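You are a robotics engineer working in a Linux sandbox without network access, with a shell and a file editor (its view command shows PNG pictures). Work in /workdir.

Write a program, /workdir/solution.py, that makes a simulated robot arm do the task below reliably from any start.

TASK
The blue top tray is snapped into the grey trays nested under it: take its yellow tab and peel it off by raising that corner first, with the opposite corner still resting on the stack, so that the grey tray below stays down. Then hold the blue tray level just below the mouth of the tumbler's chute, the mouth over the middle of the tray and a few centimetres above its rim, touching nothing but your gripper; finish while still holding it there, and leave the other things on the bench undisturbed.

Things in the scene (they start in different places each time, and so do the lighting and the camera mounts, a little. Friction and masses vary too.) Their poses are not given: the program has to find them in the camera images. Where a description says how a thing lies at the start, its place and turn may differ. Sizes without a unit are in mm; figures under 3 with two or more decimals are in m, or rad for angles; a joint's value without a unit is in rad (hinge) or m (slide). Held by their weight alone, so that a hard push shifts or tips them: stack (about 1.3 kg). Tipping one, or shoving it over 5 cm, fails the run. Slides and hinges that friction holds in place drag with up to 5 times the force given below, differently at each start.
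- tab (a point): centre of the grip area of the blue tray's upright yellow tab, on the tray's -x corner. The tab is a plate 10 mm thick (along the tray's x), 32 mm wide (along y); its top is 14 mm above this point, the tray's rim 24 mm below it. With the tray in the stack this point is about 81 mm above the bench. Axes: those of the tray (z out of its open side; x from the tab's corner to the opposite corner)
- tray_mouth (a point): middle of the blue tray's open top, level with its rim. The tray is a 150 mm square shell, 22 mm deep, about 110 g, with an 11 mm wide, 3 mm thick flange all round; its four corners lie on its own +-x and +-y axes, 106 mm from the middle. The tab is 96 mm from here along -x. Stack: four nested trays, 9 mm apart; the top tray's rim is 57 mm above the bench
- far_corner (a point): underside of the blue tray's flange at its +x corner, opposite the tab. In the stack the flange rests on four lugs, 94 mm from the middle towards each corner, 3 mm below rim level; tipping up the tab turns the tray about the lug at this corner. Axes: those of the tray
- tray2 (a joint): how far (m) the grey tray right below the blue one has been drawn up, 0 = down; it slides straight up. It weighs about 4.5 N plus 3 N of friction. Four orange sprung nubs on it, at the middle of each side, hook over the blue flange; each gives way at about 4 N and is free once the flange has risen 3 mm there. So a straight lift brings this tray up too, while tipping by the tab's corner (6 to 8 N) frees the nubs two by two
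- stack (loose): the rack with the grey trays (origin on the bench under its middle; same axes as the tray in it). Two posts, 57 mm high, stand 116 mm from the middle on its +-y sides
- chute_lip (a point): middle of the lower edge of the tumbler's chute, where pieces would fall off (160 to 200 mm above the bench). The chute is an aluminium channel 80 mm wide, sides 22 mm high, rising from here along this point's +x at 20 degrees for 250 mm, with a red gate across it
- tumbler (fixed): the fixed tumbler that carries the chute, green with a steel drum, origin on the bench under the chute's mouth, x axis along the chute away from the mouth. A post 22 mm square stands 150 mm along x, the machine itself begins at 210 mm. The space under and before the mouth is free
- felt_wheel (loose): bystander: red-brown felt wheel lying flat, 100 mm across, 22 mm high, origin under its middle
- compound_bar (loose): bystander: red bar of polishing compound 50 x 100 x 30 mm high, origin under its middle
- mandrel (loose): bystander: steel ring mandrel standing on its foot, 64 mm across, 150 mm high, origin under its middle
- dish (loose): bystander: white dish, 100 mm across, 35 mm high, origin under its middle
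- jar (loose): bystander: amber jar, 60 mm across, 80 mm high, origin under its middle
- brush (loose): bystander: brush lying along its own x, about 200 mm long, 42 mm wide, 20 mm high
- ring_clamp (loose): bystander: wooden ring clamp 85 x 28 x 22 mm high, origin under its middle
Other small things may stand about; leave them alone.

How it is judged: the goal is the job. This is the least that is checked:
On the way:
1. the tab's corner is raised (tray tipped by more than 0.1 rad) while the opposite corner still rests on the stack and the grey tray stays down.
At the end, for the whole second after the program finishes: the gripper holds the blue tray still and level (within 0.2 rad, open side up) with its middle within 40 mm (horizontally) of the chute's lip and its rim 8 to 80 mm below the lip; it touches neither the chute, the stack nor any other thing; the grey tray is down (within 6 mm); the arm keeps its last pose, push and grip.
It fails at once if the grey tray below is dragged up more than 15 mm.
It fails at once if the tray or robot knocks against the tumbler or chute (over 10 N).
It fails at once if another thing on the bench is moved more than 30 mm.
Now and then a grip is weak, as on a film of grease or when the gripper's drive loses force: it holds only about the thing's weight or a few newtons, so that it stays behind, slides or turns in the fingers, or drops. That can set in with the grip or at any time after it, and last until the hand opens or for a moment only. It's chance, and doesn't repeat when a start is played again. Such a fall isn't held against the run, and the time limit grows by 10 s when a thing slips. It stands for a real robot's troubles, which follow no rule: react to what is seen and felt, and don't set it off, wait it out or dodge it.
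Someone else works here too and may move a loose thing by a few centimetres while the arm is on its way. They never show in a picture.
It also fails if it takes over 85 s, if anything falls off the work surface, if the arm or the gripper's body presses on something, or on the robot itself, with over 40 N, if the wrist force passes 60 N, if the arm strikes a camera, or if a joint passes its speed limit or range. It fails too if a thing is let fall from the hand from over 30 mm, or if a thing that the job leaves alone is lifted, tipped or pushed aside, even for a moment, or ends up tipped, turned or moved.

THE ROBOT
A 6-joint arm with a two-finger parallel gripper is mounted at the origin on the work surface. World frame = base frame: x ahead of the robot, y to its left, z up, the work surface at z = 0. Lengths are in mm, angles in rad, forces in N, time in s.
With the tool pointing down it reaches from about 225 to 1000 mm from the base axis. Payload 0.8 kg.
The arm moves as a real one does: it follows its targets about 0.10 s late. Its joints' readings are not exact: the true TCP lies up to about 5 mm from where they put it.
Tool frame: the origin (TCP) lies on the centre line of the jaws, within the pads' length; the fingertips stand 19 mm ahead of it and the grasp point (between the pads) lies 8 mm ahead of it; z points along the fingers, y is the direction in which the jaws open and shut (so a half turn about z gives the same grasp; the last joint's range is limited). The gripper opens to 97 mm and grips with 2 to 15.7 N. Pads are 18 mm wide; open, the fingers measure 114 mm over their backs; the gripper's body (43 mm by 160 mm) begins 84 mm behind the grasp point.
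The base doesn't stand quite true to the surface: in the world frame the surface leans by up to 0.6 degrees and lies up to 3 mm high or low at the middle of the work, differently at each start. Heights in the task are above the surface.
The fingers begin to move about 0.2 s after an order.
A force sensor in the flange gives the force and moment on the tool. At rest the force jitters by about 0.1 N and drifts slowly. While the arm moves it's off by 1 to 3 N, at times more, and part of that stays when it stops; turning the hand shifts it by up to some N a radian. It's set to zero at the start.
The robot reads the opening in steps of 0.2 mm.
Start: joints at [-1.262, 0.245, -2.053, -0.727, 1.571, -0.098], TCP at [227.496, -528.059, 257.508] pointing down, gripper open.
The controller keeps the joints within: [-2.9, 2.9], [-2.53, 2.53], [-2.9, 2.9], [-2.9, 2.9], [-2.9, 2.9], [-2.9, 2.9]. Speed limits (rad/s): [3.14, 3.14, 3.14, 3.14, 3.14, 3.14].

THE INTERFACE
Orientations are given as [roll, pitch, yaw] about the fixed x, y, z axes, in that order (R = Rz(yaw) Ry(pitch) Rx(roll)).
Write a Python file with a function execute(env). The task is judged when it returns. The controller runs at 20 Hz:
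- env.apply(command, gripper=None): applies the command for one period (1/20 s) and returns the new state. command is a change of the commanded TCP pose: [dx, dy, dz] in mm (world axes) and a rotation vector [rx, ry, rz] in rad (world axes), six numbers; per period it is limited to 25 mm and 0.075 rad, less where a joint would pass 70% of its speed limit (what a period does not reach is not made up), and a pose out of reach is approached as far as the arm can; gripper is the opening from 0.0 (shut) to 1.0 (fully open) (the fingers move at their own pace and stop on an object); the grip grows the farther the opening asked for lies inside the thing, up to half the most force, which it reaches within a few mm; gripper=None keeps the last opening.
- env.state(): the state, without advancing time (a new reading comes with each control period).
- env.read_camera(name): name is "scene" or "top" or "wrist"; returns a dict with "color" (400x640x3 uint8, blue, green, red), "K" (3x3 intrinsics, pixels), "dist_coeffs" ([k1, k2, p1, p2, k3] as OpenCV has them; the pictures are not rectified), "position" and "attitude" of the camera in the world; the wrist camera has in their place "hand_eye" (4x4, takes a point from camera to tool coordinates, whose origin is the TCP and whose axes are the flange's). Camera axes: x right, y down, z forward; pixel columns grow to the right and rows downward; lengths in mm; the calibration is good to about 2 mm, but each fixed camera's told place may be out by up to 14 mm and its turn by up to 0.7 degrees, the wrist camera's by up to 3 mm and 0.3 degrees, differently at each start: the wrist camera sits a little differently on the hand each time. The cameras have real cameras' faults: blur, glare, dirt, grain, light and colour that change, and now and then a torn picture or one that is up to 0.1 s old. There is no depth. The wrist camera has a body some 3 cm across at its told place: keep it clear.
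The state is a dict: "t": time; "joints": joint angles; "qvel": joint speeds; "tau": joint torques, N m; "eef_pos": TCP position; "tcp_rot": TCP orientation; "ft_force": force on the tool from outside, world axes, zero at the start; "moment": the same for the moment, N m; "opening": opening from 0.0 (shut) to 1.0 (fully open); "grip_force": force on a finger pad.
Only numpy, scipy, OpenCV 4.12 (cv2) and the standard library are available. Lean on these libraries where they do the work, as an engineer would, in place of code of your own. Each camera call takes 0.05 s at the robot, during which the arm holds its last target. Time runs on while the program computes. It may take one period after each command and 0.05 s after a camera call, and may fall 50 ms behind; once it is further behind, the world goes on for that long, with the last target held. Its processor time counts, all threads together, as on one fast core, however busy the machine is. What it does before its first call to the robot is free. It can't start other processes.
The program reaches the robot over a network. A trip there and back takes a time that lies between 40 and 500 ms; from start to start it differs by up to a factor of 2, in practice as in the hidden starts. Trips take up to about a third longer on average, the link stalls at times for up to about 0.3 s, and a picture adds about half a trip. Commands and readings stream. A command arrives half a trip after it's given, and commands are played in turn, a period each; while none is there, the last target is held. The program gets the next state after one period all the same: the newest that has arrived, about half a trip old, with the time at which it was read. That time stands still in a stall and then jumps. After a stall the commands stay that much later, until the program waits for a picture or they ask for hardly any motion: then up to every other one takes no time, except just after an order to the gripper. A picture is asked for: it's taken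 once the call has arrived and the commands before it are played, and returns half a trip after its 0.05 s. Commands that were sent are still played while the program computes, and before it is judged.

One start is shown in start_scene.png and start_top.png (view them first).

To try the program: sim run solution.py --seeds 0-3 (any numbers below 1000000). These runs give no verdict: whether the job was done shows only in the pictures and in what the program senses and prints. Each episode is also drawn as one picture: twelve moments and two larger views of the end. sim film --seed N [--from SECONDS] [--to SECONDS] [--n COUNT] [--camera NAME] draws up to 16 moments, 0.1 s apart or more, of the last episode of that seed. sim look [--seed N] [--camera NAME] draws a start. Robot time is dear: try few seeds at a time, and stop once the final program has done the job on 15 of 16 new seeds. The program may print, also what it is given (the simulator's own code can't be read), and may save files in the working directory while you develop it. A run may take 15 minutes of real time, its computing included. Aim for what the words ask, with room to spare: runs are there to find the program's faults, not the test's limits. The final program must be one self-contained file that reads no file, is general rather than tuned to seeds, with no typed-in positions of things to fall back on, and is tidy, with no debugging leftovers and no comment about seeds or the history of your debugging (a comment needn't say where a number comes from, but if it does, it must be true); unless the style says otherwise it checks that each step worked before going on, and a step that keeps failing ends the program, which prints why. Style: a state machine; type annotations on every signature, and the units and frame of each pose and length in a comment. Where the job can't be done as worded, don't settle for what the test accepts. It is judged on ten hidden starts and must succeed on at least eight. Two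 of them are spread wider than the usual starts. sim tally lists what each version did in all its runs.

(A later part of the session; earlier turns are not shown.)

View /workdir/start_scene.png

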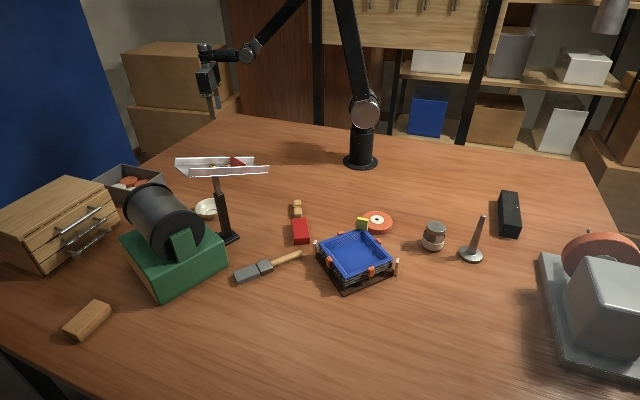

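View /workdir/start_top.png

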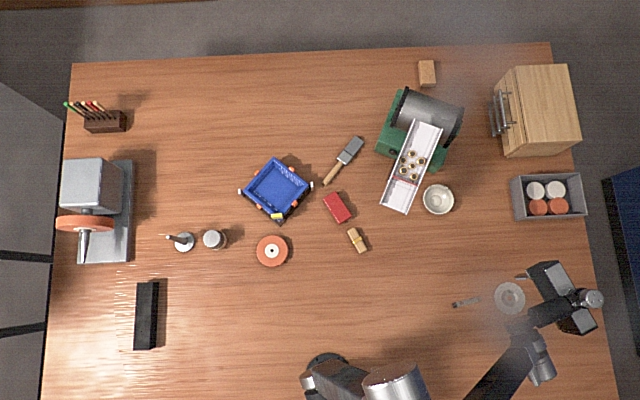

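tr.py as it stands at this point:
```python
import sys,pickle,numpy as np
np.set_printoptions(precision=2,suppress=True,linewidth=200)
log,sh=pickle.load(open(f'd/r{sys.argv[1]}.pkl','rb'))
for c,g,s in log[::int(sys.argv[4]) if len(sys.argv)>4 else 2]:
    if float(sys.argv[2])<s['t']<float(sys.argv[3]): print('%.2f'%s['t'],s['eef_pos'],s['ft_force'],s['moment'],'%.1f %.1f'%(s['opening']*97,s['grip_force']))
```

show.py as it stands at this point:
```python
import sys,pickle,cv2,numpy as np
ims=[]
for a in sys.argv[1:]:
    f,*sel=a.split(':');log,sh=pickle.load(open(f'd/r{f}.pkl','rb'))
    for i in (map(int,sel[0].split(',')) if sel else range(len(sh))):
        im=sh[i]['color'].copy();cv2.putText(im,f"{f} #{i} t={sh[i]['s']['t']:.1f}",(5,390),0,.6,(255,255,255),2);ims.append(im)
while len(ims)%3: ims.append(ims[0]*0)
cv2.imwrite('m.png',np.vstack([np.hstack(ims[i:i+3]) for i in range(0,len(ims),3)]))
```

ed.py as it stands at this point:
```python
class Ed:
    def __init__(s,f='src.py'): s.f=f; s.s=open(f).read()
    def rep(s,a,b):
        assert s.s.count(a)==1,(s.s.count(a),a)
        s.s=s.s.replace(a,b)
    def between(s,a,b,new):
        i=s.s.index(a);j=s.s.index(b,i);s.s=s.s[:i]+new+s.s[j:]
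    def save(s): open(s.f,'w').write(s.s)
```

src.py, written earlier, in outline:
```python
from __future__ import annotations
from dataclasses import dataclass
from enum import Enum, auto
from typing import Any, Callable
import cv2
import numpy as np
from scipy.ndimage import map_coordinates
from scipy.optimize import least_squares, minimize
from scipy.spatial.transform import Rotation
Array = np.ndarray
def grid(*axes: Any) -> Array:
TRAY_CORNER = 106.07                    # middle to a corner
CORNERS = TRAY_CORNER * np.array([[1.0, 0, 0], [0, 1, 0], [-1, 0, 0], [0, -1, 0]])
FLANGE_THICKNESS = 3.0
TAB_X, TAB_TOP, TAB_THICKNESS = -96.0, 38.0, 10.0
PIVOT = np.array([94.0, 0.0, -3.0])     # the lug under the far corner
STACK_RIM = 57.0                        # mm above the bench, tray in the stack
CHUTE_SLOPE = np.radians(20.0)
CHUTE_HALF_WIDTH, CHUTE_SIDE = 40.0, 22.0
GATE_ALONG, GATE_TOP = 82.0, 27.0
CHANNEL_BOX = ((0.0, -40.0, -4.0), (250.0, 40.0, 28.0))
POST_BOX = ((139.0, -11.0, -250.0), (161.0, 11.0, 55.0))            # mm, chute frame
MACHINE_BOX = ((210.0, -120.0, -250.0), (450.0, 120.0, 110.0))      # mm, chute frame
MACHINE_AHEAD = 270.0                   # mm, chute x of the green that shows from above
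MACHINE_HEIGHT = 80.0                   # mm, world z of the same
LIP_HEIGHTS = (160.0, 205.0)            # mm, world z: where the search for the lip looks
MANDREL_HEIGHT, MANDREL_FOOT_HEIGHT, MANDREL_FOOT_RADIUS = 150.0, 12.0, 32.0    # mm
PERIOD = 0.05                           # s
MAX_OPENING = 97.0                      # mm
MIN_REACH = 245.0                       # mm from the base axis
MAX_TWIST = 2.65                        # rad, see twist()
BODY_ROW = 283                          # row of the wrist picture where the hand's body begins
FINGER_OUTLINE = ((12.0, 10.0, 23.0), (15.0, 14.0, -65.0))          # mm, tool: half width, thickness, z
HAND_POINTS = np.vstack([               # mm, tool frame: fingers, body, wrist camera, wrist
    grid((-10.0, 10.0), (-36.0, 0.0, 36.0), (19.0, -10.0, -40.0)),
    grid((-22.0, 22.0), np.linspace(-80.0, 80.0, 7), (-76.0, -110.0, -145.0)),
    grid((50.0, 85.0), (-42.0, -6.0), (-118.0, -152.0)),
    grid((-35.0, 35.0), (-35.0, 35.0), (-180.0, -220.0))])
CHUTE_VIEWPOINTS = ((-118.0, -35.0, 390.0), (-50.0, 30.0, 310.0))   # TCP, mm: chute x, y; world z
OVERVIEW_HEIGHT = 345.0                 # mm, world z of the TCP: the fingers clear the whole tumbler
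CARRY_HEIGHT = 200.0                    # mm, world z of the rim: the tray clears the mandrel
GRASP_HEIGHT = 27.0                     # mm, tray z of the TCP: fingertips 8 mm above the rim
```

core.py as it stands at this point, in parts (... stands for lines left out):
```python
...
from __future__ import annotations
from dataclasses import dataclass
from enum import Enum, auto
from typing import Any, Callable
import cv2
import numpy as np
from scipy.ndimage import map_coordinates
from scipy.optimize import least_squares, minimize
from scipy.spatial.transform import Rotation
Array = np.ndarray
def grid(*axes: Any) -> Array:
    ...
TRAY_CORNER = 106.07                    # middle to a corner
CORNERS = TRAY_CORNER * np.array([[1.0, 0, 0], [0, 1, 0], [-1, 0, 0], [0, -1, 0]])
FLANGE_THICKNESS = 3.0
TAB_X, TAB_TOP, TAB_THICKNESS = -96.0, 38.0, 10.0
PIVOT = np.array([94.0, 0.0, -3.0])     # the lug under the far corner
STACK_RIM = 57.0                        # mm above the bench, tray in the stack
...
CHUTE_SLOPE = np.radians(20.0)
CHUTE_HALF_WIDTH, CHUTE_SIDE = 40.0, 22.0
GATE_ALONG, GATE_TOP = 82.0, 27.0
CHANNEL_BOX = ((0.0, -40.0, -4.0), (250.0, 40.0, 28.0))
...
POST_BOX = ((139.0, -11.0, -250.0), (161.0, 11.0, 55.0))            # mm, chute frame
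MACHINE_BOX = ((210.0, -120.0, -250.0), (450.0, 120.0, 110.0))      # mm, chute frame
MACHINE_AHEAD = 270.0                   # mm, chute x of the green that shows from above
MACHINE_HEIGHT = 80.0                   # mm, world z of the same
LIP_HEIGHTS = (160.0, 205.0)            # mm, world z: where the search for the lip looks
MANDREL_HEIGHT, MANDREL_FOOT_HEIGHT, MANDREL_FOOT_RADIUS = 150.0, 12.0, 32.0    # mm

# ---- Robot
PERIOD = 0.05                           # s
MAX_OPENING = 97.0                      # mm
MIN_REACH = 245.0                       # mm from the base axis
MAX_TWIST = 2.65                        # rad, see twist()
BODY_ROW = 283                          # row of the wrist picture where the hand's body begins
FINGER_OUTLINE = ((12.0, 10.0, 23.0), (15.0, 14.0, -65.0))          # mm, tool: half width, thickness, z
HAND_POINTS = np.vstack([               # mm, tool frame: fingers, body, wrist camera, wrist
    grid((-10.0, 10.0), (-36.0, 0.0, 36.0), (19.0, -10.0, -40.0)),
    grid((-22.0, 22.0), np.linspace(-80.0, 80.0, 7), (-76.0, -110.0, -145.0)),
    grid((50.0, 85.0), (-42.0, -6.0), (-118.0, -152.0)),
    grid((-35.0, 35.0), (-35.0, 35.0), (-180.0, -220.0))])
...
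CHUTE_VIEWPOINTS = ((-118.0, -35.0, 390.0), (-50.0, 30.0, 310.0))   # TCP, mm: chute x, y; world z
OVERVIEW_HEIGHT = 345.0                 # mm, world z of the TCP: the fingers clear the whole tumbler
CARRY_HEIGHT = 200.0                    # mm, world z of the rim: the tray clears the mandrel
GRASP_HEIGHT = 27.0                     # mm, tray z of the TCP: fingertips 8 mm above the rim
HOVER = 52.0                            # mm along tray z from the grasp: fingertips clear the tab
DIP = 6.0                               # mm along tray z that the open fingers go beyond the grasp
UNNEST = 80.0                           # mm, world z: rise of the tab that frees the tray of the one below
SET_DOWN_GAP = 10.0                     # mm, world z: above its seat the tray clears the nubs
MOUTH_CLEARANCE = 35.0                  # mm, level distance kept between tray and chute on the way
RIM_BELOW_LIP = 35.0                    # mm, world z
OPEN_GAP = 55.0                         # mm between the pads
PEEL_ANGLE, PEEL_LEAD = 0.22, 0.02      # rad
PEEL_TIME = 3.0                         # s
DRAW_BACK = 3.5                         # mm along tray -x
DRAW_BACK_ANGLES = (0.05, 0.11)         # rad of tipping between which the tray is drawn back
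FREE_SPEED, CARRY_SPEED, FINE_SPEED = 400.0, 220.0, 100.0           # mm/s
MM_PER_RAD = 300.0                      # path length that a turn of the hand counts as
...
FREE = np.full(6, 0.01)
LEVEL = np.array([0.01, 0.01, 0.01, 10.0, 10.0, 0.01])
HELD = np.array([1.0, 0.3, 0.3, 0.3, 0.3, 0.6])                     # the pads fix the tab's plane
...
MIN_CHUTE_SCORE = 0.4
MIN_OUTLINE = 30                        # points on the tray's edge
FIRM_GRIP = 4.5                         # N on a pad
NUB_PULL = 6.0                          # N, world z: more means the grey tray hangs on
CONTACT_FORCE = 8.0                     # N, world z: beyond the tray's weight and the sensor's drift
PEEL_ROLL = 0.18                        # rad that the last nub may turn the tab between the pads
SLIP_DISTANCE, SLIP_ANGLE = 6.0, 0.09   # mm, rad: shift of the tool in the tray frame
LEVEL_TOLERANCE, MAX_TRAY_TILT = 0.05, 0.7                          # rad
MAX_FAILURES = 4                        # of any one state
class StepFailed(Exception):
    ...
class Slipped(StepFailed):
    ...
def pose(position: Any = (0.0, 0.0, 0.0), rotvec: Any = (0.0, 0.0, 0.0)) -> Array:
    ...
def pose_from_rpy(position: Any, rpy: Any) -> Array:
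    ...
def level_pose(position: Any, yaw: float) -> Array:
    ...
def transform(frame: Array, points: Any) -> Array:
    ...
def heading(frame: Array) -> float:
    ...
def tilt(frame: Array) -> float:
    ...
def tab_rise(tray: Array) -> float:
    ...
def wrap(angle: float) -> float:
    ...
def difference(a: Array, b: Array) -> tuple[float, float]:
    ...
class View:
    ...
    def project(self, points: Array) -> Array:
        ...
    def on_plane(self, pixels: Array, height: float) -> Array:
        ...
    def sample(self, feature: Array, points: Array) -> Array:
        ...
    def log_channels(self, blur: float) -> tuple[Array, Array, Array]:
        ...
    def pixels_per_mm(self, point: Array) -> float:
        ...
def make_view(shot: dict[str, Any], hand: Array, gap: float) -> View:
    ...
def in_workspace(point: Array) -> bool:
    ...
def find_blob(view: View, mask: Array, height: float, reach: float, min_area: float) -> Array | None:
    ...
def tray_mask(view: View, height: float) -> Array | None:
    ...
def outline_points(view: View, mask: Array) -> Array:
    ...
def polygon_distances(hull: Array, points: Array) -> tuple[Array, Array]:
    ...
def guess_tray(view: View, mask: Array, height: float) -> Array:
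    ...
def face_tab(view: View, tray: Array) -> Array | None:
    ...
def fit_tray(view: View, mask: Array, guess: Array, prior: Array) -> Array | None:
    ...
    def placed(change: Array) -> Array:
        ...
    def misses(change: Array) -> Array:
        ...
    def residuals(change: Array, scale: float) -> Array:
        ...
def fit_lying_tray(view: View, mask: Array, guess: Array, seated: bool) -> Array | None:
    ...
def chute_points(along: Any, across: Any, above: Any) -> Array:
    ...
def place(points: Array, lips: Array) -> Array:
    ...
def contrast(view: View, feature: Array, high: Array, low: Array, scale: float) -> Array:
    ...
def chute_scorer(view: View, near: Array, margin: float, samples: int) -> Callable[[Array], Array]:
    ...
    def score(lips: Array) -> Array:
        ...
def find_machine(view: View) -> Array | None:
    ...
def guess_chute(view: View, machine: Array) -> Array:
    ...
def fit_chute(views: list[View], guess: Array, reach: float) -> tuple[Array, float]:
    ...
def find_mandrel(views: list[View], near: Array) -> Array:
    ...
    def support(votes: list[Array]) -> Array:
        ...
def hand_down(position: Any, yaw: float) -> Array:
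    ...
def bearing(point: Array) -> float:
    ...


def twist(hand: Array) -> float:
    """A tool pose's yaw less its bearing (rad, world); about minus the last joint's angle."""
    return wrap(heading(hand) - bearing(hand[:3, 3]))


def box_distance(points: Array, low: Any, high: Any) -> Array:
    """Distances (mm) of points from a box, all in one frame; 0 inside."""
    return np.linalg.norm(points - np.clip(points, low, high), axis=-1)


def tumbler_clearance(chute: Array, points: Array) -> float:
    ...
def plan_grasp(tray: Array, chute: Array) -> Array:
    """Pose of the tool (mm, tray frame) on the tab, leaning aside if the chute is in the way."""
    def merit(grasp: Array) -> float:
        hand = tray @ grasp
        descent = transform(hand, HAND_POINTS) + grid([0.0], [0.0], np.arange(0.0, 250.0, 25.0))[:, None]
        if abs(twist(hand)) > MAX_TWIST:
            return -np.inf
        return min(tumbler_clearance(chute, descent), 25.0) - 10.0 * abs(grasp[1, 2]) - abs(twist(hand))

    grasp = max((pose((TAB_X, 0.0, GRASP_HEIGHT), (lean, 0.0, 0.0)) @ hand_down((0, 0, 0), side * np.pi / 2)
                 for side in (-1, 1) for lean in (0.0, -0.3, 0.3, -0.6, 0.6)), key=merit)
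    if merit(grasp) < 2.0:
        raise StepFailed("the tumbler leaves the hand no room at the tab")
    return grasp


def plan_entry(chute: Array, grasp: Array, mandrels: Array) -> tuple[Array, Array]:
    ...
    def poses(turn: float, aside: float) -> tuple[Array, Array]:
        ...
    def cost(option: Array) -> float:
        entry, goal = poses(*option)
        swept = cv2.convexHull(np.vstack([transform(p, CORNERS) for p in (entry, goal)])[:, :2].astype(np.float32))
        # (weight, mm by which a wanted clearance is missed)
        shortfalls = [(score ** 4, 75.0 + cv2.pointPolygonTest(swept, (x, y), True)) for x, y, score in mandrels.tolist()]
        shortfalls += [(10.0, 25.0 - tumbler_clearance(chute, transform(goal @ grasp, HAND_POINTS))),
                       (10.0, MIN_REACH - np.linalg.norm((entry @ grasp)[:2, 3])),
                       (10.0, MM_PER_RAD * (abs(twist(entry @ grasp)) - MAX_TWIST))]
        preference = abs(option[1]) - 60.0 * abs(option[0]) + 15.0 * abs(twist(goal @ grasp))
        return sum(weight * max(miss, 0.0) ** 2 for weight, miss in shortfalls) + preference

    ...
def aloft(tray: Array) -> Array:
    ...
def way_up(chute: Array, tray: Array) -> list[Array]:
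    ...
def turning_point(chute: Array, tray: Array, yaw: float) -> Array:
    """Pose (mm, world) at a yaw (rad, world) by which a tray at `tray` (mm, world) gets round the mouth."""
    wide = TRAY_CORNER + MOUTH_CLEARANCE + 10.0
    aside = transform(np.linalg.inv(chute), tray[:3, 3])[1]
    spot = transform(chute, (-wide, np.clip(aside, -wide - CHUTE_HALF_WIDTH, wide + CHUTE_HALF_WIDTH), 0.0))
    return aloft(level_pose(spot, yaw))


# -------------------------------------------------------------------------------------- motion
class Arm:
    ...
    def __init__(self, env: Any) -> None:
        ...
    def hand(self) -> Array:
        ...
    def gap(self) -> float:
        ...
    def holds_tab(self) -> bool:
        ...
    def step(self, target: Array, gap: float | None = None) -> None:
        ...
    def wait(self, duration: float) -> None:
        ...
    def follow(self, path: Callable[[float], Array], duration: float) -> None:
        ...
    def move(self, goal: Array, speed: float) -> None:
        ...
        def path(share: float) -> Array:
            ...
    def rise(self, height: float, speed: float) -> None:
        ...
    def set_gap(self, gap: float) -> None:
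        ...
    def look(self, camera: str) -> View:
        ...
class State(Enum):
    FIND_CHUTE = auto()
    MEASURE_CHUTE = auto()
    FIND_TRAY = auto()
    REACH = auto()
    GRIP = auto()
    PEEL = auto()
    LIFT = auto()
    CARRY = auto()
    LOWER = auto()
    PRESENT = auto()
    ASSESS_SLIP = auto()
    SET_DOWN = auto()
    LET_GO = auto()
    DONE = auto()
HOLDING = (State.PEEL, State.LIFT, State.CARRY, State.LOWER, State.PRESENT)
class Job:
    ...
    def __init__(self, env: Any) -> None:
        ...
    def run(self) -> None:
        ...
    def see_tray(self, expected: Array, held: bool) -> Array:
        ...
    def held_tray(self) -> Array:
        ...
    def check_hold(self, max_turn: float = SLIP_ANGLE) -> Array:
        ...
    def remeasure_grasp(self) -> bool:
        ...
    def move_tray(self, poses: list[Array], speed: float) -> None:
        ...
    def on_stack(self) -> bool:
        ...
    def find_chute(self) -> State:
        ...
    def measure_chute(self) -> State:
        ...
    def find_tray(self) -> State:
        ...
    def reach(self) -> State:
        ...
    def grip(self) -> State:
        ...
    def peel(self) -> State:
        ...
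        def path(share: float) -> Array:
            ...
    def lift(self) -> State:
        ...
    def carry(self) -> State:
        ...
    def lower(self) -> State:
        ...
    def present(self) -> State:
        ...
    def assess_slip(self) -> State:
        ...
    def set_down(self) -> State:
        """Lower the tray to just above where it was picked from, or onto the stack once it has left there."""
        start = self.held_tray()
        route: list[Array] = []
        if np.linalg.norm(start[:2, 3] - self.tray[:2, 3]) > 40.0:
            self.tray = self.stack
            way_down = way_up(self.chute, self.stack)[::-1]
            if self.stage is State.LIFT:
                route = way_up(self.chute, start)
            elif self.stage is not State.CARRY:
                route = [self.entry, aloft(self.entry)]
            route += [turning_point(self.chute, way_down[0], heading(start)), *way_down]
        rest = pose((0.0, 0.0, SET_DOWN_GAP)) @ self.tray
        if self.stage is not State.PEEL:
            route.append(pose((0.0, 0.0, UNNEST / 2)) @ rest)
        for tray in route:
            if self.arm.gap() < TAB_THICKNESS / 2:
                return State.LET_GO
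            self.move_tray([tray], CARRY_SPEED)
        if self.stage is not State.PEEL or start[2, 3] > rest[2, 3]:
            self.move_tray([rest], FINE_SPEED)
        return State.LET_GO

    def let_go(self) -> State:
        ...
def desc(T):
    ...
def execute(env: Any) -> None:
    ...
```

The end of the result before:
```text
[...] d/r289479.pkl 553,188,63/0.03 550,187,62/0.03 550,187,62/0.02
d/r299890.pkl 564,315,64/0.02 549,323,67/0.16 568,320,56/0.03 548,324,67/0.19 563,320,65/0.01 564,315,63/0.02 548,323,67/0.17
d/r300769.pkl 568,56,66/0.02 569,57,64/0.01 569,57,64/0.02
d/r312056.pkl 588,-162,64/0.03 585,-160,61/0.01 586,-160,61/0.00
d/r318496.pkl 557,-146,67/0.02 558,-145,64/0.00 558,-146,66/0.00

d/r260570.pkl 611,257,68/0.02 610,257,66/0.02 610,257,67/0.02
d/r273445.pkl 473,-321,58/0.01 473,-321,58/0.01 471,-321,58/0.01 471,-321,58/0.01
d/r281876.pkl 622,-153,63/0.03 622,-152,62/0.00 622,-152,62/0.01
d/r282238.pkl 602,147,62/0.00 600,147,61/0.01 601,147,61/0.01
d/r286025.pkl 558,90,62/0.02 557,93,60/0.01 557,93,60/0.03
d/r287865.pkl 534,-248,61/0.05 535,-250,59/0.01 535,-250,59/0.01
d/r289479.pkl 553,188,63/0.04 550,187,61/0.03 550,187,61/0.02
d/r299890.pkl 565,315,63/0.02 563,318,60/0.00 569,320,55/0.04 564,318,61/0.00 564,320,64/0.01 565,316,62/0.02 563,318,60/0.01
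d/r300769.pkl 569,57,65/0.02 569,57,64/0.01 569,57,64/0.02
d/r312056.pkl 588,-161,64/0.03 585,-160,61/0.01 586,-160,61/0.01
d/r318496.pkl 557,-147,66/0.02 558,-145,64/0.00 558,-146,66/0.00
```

```bash
cd /workdir; cat > go.sh <<'E'
cat src.py logw.py > dev.py; sim run dev.py --seeds $1 > last.txt; cat last.txt >> all.txt
grep -v "^    [0-9.]* [A-Z_]*$\|   see \|rough\|   lip\|^    \[\|   over\|drawn\|printed" last.txt | sed 's/(forces.*limit)//' | cut -c1-190
E
sh go.sh 9,10,12,13,14,15
```

```text
seed 9: ran (32.78 s, 0.95 s of it while the program computed)
  peaks : {'wrist_N': 5.51, 'joint_speed': 0.42}
       mandrel [[457.04, -280.9, 0.38], [527.04, -470.9, 0.91]]
       peel tilt 0.213 corner 1.2 pull -1.0
       entry ([-110.0, -0.0, -35.0], -0.785, [0.0, 0.0, 1.0]) [[-168.0, -272.0]]
       final ([-0.1, -0.1, -34.1], -0.784, [0.0, -0.01, 1.0])
    31.1 s: holding the tray under the chute's mouth.
    d/r299890.pkl
seed 10: ran (32.56 s, 0.95 s of it while the program computed)
  peaks : {'wrist_N': 5.66, 'joint_speed': 0.36}
       mandrel [[267.09, 318.52, 0.49], [487.09, 358.52, 0.92], [727.09, -26.48, 0.44], [757.09, -71.48, 0.36]]
       peel tilt 0.211 corner 1.7 pull -1.1
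       entry ([-110.0, 0.0, -35.0], 0.785, [0.0, 0.0, 1.0]) [[42.0, 270.0]]
       final ([-0.1, -0.4, -34.7], 0.786, [-0.0, 0.01, 1.0])
    31.1 s: holding the tray under the chute's mouth.
    d/r321999.pkl
seed 12: ran (30.14 s, 1.12 s of it while the program computed)
  peaks : {'wrist_N': 5.78, 'joint_speed': 0.26}
       mandrel [[505.68, -525.48, 0.68], [650.68, 49.52, 0.38], [685.68, -175.48, 0.4], [690.68, 44.52, 0.36]]
       peel tilt 0.205 corner 1.9 pull 0.9
       entry ([-110.0, 0.0, -35.0], -0.785, [0.0, 0.0, 1.0]) [[61.0, -331.0]]
       final ([-0.0, -0.1, -34.1], -0.784, [0.0, -0.01, 1.0])
    28.6 s: holding the tray under the chute's mouth.
    d/r282886.pkl
seed 13: ran (30.68 s, 1.22 s of it while the program computed)
  peaks : {'wrist_N': 5.05, 'joint_speed': 0.34}
       mandrel [[448.23, 90.78, 0.46], [558.23, -424.22, 0.97], [838.23, -229.22, 0.39]]
       peel tilt 0.207 corner 2.3 pull 0.6
       entry ([-110.0, 0.0, -35.0], -0.785, [0.0, 0.0, 1.0]) [[-25.0, -258.0]]
       final ([0.0, -0.0, -34.4], -0.782, [0.0, -0.01, 1.0])
    29.2 s: holding the tray under the chute's mouth.
    d/r317492.pkl
seed 14: ran (30.72 s, 0.95 s of it while the program computed)
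  peaks : {'wrist_N': 5.47, 'joint_speed': 0.35}
       mandrel [[360.4, -425.17, 0.35], [735.4, -205.17, 0.42]]
       peel tilt 0.202 corner 1.8 pull 0.1
       entry ([-110.0, 0.0, -35.0], -0.785, [0.0, 0.0, 1.0]) []
       final ([-0.1, -0.1, -34.1], -0.786, [-0.0, -0.01, 1.0])
    29.2 s: holding the tray under the chute's mouth.
    d/r299939.pkl
seed 15: ran (32.53 s, 1.07 s of it while the program computed)
  peaks : {'wrist_N': 6.27, 'joint_speed': 0.41}
       mandrel [[494.41, 243.98, 0.47], [684.41, -46.02, 0.37]]
       peel tilt 0.209 corner 1.2 pull -0.1
       entry ([-137.5, -90.0, -35.0], -0.262, [0.0, 0.0, 1.0]) []
       final ([0.1, -0.5, -34.9], -0.258, [-0.0, -0.01, 1.0])
    31.0 s: holding the tray under the chute's mouth.
    d/r285353.pkl
6 run
```

```bash
cd /workdir; cat > inj.py <<'E'


_step = Arm.step
_run = Job.run
def _r(self):
    self.arm.job = self; self.arm.n = 0; _run(self)
Job.run = _r
def _s(self, target, gap=None):
    if self.job.stage is State[STAGE] and self.n <= AT or AT < self.n <= AT + DUR:
        self.n += 1
        if self.n == AT + 1: gap = 13.0; print('   INJECT', self.state['t'])
        if self.n == AT + DUR + 1: gap = 0.0
    _step(self, target, gap)
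Arm.step = _s
E
cat > gi.sh <<'E'
(cat src.py logw.py inj.py; echo "STAGE,AT,DUR='$2',$3,${4:-8}") > devi.py; sim run devi.py --seeds $1 | grep -v "rough\|   lip\|^    \[\|printed" | sed 's/(forces.*limit)//' | cut -c1-170 | awk '/^seed|peaks/{print;next} /INJECT/{p=1} p'
E
sh gi.sh 12 CARRY 25; sh gi.sh 13 PRESENT 16
```

```text
seed 12: ran (60.29 s, 1.02 s of it while the program computed)
  peaks : {'wrist_N': 5.38, 'joint_speed': 0.68}
       INJECT 23.075
    23.6 s, CARRY: gap 11.3 mm, pad force 0.0 N
    23.6 ASSESS_SLIP
       weak fit 111 47 [13  2 32]
       see None rel None -0.1
       weak fit 111 47 [13  2 32]
       see None rel None -0.2
    25.4 s, ASSESS_SLIP: the wrist camera does not see the tray where it should be
    25.4 SET_DOWN
    25.4 LET_GO
    27.3 FIND_TRAY
       over ([324.0, 27.8, 30.2], -0.614, [-0.0, 0.0, 1.0])
    30.5 REACH
    34.5 s, REACH: the arm stopped 14 mm and 0.01 rad from its target
    34.5 FIND_TRAY
       over ([323.9, 27.7, 30.2], -0.615, [-0.0, 0.0, 1.0])
    38.7 REACH
    42.7 s, REACH: the arm stopped 14 mm and 0.01 rad from its target
    42.7 FIND_TRAY
       over ([324.0, 27.8, 29.5], -0.614, [-0.0, 0.0, 1.0])
    46.7 REACH
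    50.7 s, REACH: the arm stopped 14 mm and 0.01 rad from its target
    50.7 FIND_TRAY
       over ([323.9, 27.8, 29.7], -0.614, [-0.0, 0.0, 1.0])
    54.7 REACH
    58.8 s, REACH: the arm stopped 14 mm and 0.01 rad from its target
    Giving up: REACH failed 4 times.
    d/r282886.pkl
seed 12 drawn, picture: /workdir/pics/film_24_12.png
1 run
seed 13: ran (53.23 s, 0.92 s of it while the program computed)
  peaks : {'wrist_N': 5.16, 'joint_speed': 0.34}
       INJECT 27.9167
    28.4 s, PRESENT: gap 11.7 mm, pad force 0.0 N
    28.4 ASSESS_SLIP
       weak fit 121 50 [ 9  3 35  3]
       see None rel None 0.3
       weak fit 121 50 [10  2 35  3]
       see None rel None 0.2
    30.1 s, ASSESS_SLIP: the wrist camera does not see the tray where it should be
    30.1 SET_DOWN
    30.1 LET_GO
    31.9 FIND_TRAY
       over ([618.5, -169.1, 31.9], -0.737, [-0.0, -0.0, 1.0])
    35.4 REACH
       see ([619.7, -168.1, 28.5], -0.738, [-0.0, -0.0, 1.0]) rel ([0.2, 1.6, -3.4], -0.002, [0.0, -0.0, 1.0]) -0.9
       see ([619.4, -168.1, 28.4], -0.738, [-0.0, -0.0, 1.0]) rel ([-0.2, -0.2, -0.1], 0.0, [-0.0, -0.0, 1.0]) -0.6
    40.9 GRIP
    42.1 LIFT
       see ([508.4, -142.6, 199.5], -0.736, [-0.02, -0.01, 1.0]) rel ([1.9, -1.0, -0.5], 0.002, [-0.01, -0.02, 1.0]) -1.7
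    46.8 CARRY
       entry ([-110.0, -0.0, -35.0], -0.785, [0.0, 0.0, 1.0]) [[-24.0, -258.0]]
    48.5 LOWER
       see ([537.1, -153.6, 165.2], -1.028, [-0.0, 0.0, 1.0]) rel ([0.8, 0.2, 0.1], -0.001, [-0.0, -0.0, 1.0]) -1.5
    49.9 PRESENT
       see ([643.1, -179.7, 164.1], -1.028, [-0.01, -0.02, 1.0]) rel ([0.1, -0.3, -1.0], -0.001, [0.01, -0.02, 1.0]) -2.1
       final ([-0.2, -0.3, -36.0], -0.786, [-0.01, -0.02, 1.0])
    51.7 s: holding the tray under the chute's mouth.
    d/r317492.pkl
seed 13 drawn, picture: /workdir/pics/film_25_13.png
1 run
```

```bash
cd /workdir; python3 tr.py 282886 22.9 25 2; python3 - <<'E'
import pickle,numpy as np
np.set_printoptions(precision=2,suppress=True)
log,sh=pickle.load(open('d/r282886.pkl','rb'))
for c,g,s in log[::6]:
    if 28<s['t']<35: print('%.1f'%s['t'],s['eef_pos'],s['joints'])
E
python3 show.py 282886:8,10,12 317492:9,11,12,13,14,15
```

View /workdir/m.png

```text
22.91 [397.11 175.63 230.96] [ 4.31 -0.95 -1.06] [ 0.09  0.2  -0.07] 10.0 7.9
22.99 [382.57 164.82 230.98] [ 4.73 -1.28  0.02] [ 0.1   0.21 -0.07] 10.0 7.9
23.11 [362.24 149.7  230.99] [ 2.87  0.11 -0.69] [ 0.09  0.21 -0.07] 10.0 7.9
23.23 [343.06 135.25 231.32] [ 2.52  0.56 -0.1 ] [ 0.1   0.23 -0.09] 10.0 7.9
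23.31 [330.46 125.64 231.72] [ 2.89 -0.17 -0.12] [ 0.09  0.21 -0.08] 10.0 7.9
23.42 [315.15 114.29 231.71] [ 2.47 -0.1  -1.49] [ 0.11  0.23 -0.09] 10.0 7.9
23.52 [303.29 105.48 231.75] [ 2.77 -1.39 -1.88] [ 0.11  0.23 -0.09] 10.0 7.9
23.62 [294.57  98.61 232.23] [ 3.26 -0.82 -0.56] [ 0.01  0.16 -0.1 ] 12.5 0.0
23.71 [288.94  94.29 232.21] [ 3.14 -1.69 -0.4 ] [ 0.03  0.15 -0.08] 12.9 0.0
23.82 [286.25  91.83 232.04] [ 2.46 -1.13 -0.1 ] [ 0.05  0.14 -0.09] 13.0 0.0
23.90 [286.25  90.09 231.78] [ 3.13 -0.75  0.58] [ 0.03  0.13 -0.09] 13.0 0.0
24.02 [286.36  89.04 231.6 ] [ 2.7  -0.98 -0.27] [ 0.04  0.13 -0.09] 5.9 0.0
24.12 [286.27  88.96 231.51] [ 2.78 -1.06 -0.05] [ 0.03  0.13 -0.09] 0.8 0.0
24.21 [286.19  88.95 231.44] [ 2.77 -0.79 -0.4 ] [ 0.02  0.13 -0.09] 0.6 0.0
24.73 [286.05  88.94 231.32] [ 3.23 -0.88  0.03] [ 0.04  0.14 -0.09] 0.6 0.0
24.84 [286.05  88.94 231.32] [ 2.99 -0.96  0.1 ] [ 0.04  0.14 -0.09] 0.6 0.0
24.91 [286.04  88.94 231.31] [ 3.06 -1.11  0.18] [ 0.04  0.14 -0.09] 0.6 0.0
28.1 [284.59  88.39 324.1 ] [ 0.11 -0.5  -2.48 -0.43  1.58 -0.57]
28.8 [284.88  88.42 345.34] [ 0.11 -0.52 -2.43 -0.36  1.58 -0.57]
29.1 [285.2   88.21 345.93] [ 0.1  -0.52 -2.43 -0.36  1.58 -0.57]
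29.4 [278.49  75.46 350.1 ] [ 0.06 -0.56 -2.43 -0.33  1.58 -0.49]
29.7 [261.78  50.86 350.16] [-0.02 -0.62 -2.45 -0.28  1.57 -0.35]
30.0 [247.9   30.7  349.68] [-0.11 -0.67 -2.46 -0.23  1.57 -0.25]
30.6 [243.61  27.05 345.95] [-0.12 -0.68 -2.47 -0.22  1.57 -0.23]
31.0 [243.5   27.74 345.89] [-0.12 -0.68 -2.47 -0.22  1.57 -0.25]
31.3 [242.34  39.73 346.01] [-0.07 -0.68 -2.47 -0.22  1.57 -0.38]
31.6 [242.02  58.76 344.14] [ 0.01 -0.67 -2.47 -0.24  1.57 -0.6 ]
31.9 [241.7   72.37 342.2 ] [ 0.06 -0.65 -2.47 -0.25  1.57 -0.75]
32.2 [242.75  81.18 342.75] [ 0.1  -0.64 -2.47 -0.25  1.57 -0.85]
32.5 [248.54  82.49 316.64] [ 0.1  -0.6  -2.53 -0.37  1.57 -0.85]
32.8 [249.91  82.67 239.52] [ 0.1  -0.44 -2.7  -0.71  1.57 -0.85]
33.0 [251.04  82.8  162.18] [ 0.1  -0.07 -2.86 -1.23  1.57 -0.85]
33.8 [257.11  86.48 117.06] [ 0.11  0.26 -2.9  -1.58  1.57 -0.84]
34.1 [256.67  86.47 116.98] [ 0.11  0.26 -2.9  -1.58  1.57 -0.84]
34.4 [256.83  86.49 117.43] [ 0.11  0.26 -2.9  -1.58  1.57 -0.84]
34.7 [256.83  86.42 117.44] [ 0.11  0.26 -2.9  -1.58  1.57 -0.84]
35.0 [251.49  85.8  120.7 ] [ 0.11  0.21 -2.9  -1.52  1.57 -0.84]
```

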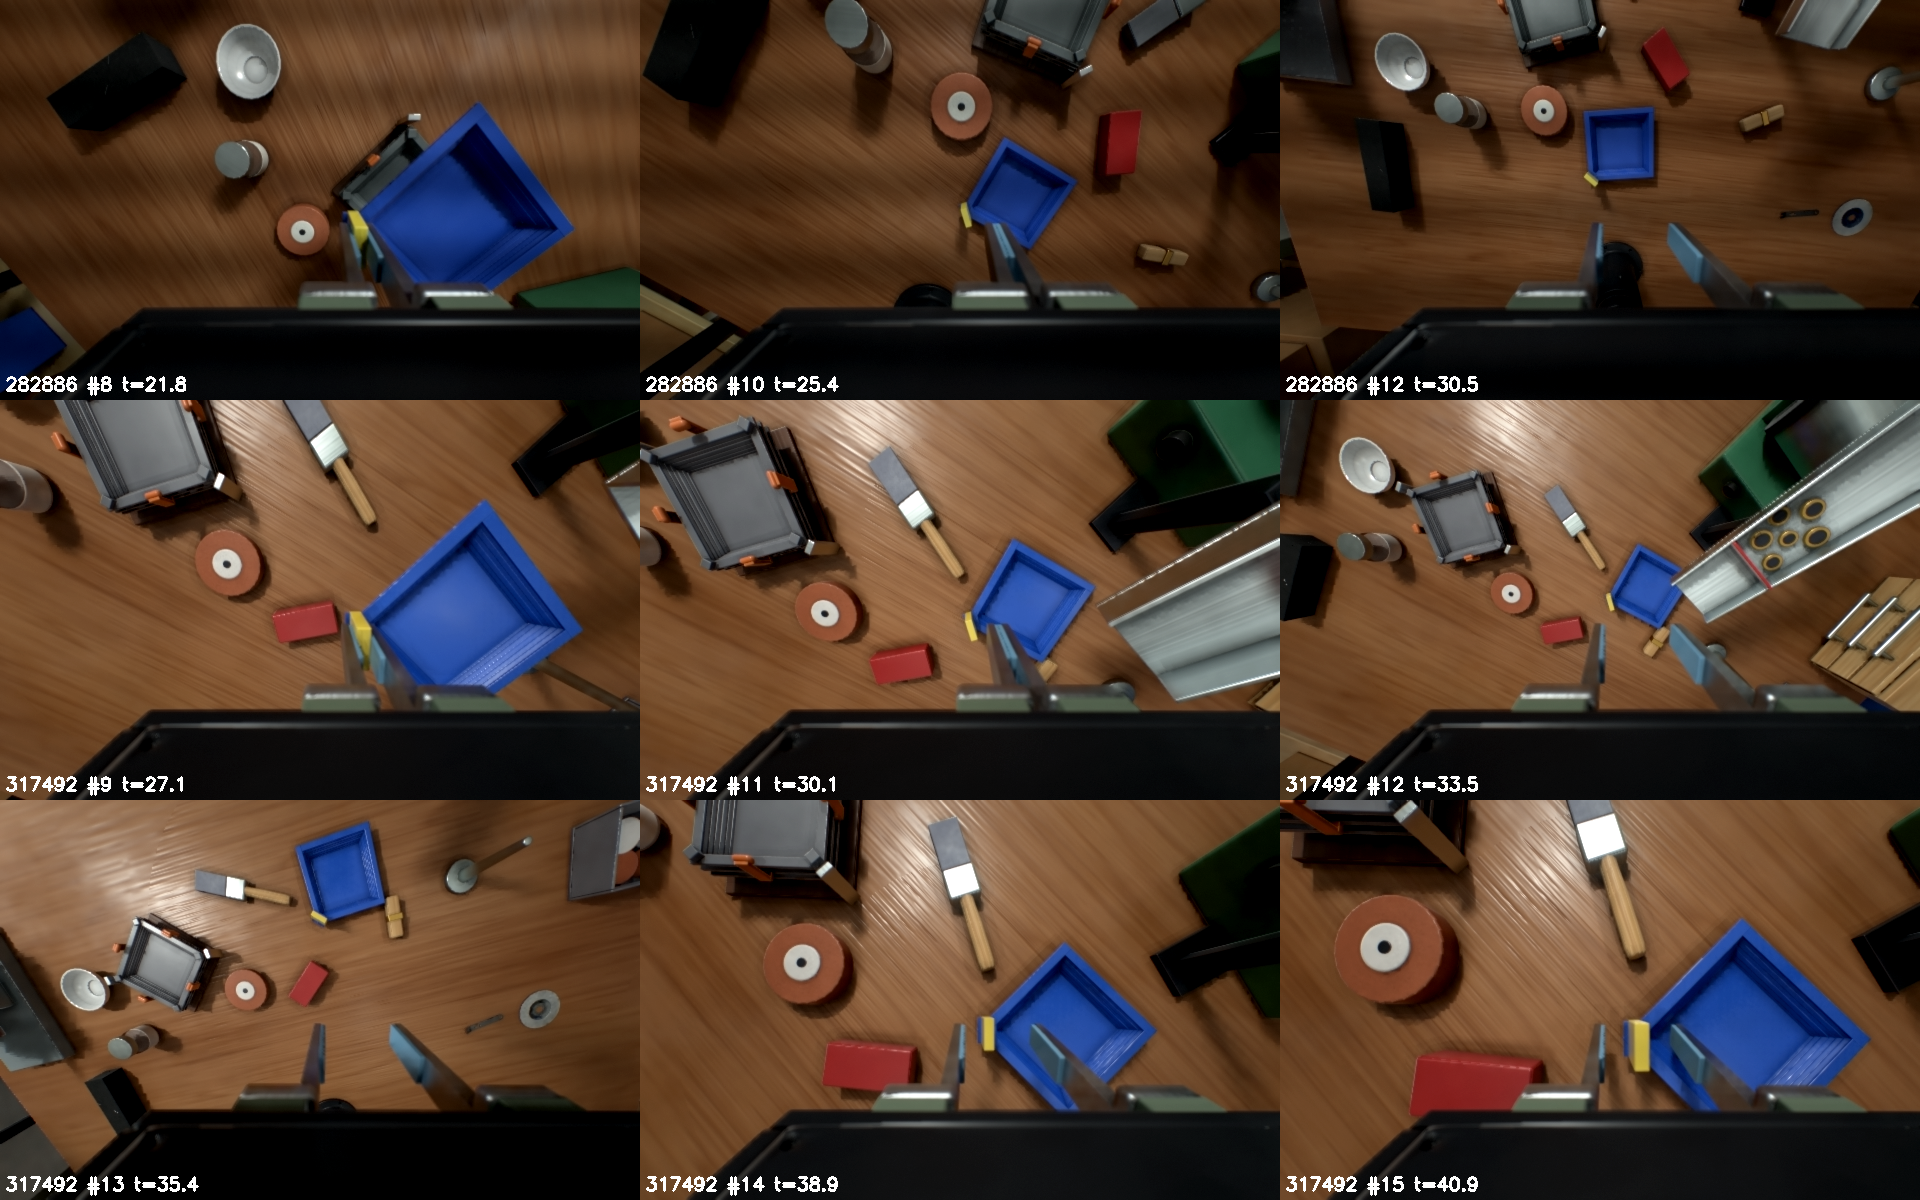

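```bash
cd /workdir; cat > fk.py <<'E'
import pickle,glob,numpy as np
from scipy.spatial.transform import Rotation as R
np.set_printoptions(precision=2,suppress=True)
S=[s for f in glob.glob('d/r*.pkl') for c,g,s in pickle.load(open(f,'rb'))[0][::3]]
q=np.array([s['joints'] for s in S]);p=np.array([s['eef_pos'] for s in S]);Z=R.from_euler('xyz',[s['tcp_rot'] for s in S]).as_matrix()[:,:,2]
B=R.from_euler('z',-q[:,0]);p=B.apply(p);Z=B.apply(Z)
a,b,c=q[:,1],q[:,1]-q[:,2],q[:,1]-q[:,2]+q[:,3]
o=np.ones(len(q));z=0*o
def col(x,y,zz): return np.r_[x,y,zz]
A=np.c_[col(np.sin(a),z,np.cos(a)),col(np.cos(a),z,-np.sin(a)),col(np.sin(b),z,np.cos(b)),col(np.cos(b),z,-np.sin(b)),col(np.sin(c),z,np.cos(c)),col(*Z.T),col(o,z,z),col(z,o,z),col(z,z,o)]
x,*_=np.linalg.lstsq(A,p.T.ravel(),rcond=None);print(x,np.abs(A@x-p.T.ravel()).max())
E
python3 fk.py
```

```text
[490.55  -0.   408.93  -0.   147.55 192.11   0.    56.48 245.5 ] 1.0231815394945443e-12
```

```bash
cd /workdir; python3 - <<'E'
from ed import *
e=Ed()
e.rep("""MIN_REACH = 245.0                       # mm from the base axis
MAX_TWIST = 2.65 ""","""SHOULDER_HEIGHT, ARM_OFFSET = 245.5, 56.5                           # mm: world z; out of the arm's plane
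WRIST_LINK, HAND_LENGTH = 147.5, 192.0                              # mm: joint 4 to hand axis; joint 5 to TCP
MIN_SPAN = 148.0                        # mm from joint 2 to joint 4 that keeps the elbow within its range
MIN_REACH = 250.0                       # mm from the base axis, for viewpoints
MAX_TWIST = 2.5  """)
e.rep("def box_distance",'''def elbow_span(hand: Array) -> float:
    """Distance (mm) from joint 2 to joint 4 at a tool pose (mm, world)."""
    wrist = hand[:3, 3] - HAND_LENGTH * hand[:3, 2]
    base_turn = bearing(wrist) - np.arcsin(ARM_OFFSET / max(np.hypot(*wrist[:2]), ARM_OFFSET))
    sideways = np.array([-np.sin(base_turn), np.cos(base_turn), 0.0])
    link = np.cross(hand[:3, 2], sideways)
    joint_4 = wrist - WRIST_LINK * link / np.linalg.norm(link) - ARM_OFFSET * sideways
    return float(np.linalg.norm(joint_4 - (0.0, 0.0, SHOULDER_HEIGHT)))


def box_distance''')
e.rep("leaning aside if the chute is in the way.","leaning aside if the chute or the base is too near.")
e.rep("""        if abs(twist(hand)) > MAX_TWIST:
""","""        span = min(elbow_span(pose((0.0, 0.0, up)) @ hand) for up in (-DIP, HOVER))
        if abs(twist(hand)) > MAX_TWIST or span < MIN_SPAN:
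""")
e.rep("the tumbler leaves the hand no room at the tab","the tab is too near the tumbler or the base to be gripped")
e.rep("MIN_REACH - np.linalg.norm((entry @ grasp)[:2, 3])","MIN_SPAN + 20.0 - elbow_span(entry @ grasp)")
e.between("    wide = TRAY_CORNER + MOUTH_CLEARANCE + 10.0","    return aloft(level_pose(spot, yaw))",'''    aside = transform(np.linalg.inv(chute), tray[:3, 3])[1]
    wide = TRAY_CORNER + MOUTH_CLEARANCE + CHUTE_HALF_WIDTH
    turn = yaw - heading(chute)
    # Well beside the chute the tray is free to turn first, and can then pass the mouth edge on.
    front = TRAY_CORNER * (max(abs(np.cos(turn)), abs(np.sin(turn))) if abs(aside) > wide else 1.0)
    spot = transform(chute, (-front - MOUTH_CLEARANCE, np.clip(aside, -wide, wide), 0.0))
''')
e.rep("route += [turning_point(self.chute, way_down[0], heading(start)), *way_down]","""ends = (route[-1] if route else start, way_down[0])
            route += [turning_point(self.chute, end, heading(start)) for end in ends] + way_down""")
e.save()
E
python3 - <<'E'
from src import *
import pickle
for c,g,s in pickle.load(open('d/r282886.pkl','rb'))[0][::150]:
    print(round(elbow_span(pose_from_rpy(s['eef_pos'],s['tcp_rot'])),1), round(np.sqrt(490.55**2+408.93**2+2*490.55*408.93*np.cos(s['joints'][2])),1))
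E
sh gi.sh 12 CARRY 25;  sh gi.sh 14 LIFT 20
```

```text
470.9 470.9
481.1 481.1
431.3 431.3
303.3 303.3
315.9 316.0
309.7 309.8
305.4 305.5
seed 12: ran (48.08 s, 1.05 s of it while the program computed)
  peaks : {'wrist_N': 5.75, 'joint_speed': 0.42}
       INJECT 23.1583
    23.7 s, CARRY: gap 11.3 mm, pad force 0.0 N
    23.7 ASSESS_SLIP
       weak fit 110 56 [30  9 17]
       see None rel None 0.1
       weak fit 111 58 [31  9 18]
       see None rel None -0.2
    25.5 s, ASSESS_SLIP: the wrist camera does not see the tray where it should be
    25.5 SET_DOWN
    25.5 LET_GO
    27.4 FIND_TRAY
       over ([373.6, -5.2, 34.3], -0.857, [-0.1, 0.02, 0.99])
    30.8 REACH
       see ([371.8, -3.5, 31.1], -0.855, [-0.1, 0.0, 0.99]) rel ([-2.7, -0.5, -2.9], 0.002, [0.01, -0.01, 1.0]) 0.7
       see ([373.2, -4.2, 30.8], -0.858, [-0.1, 0.01, 1.0]) rel ([1.5, 0.6, -0.4], -0.003, [-0.0, 0.0, 1.0]) 0.9
    36.0 GRIP
    37.4 LIFT
       see ([373.1, -4.8, 200.4], -0.858, [-0.0, -0.01, 1.0]) rel ([0.3, -0.5, 0.4], -0.0, [0.0, -0.01, 1.0]) -1.4
    40.6 CARRY
       entry ([-126.9, 0.0, -35.0], -0.524, [0.0, 0.0, 1.0]) [[64.0, -330.0]]
    42.9 LOWER
       see ([349.6, -178.3, 147.2], -0.624, [-0.0, -0.0, 1.0]) rel ([0.5, -0.4, 0.6], 0.001, [0.0, -0.0, 1.0]) -1.1
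    44.5 PRESENT
       see ([475.6, -190.7, 147.3], -0.623, [-0.0, -0.0, 1.0]) rel ([0.1, -0.3, 0.6], 0.001, [-0.0, -0.0, 1.0]) -1.1
       final ([-0.1, -0.3, -34.4], -0.522, [-0.0, -0.0, 1.0])
    46.5 s: holding the tray under the chute's mouth.
    d/r282886.pkl
seed 12 drawn, picture: /workdir/pics/film_26_12.png
1 run
seed 14: ran (32.22 s, 0.98 s of it while the program computed)
  peaks : {'wrist_N': 5.56, 'joint_speed': 0.34}
       INJECT 20.6
    21.1 s, LIFT: gap 10.9 mm, pad force 0.9 N
    21.1 ASSESS_SLIP
       see ([524.0, 148.4, 151.6], -0.129, [0.22, -0.01, 0.98]) rel ([-3.3, 0.1, -13.4], -0.005, [0.13, 0.01, 0.99]) -1.7
    22.1 LIFT
       see ([523.7, 148.4, 200.6], -0.129, [0.01, -0.0, 1.0]) rel ([-0.0, -0.3, 0.6], 0.001, [0.01, -0.0, 1.0]) -1.9
    23.8 CARRY
       entry ([-110.0, 0.0, -35.0], -0.785, [0.0, 0.0, 1.0]) []
    27.3 LOWER
       see ([439.8, -284.8, 144.1], -0.375, [0.0, 0.0, 1.0]) rel ([0.3, -0.2, 0.5], -0.003, [-0.0, 0.0, 1.0]) -1.9
    28.8 PRESENT
       see ([540.4, -240.3, 144.5], -0.371, [0.0, -0.0, 1.0]) rel ([0.0, 0.0, 1.0], 0.0, [0.0, -0.0, 1.0]) -1.5
       final ([0.0, -0.0, -34.0], -0.785, [0.0, -0.0, 1.0])
    30.7 s: holding the tray under the chute's mouth.
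    d/r299939.pkl
seed 14 drawn, picture: /workdir/pics/film_27_14.png
1 run
```

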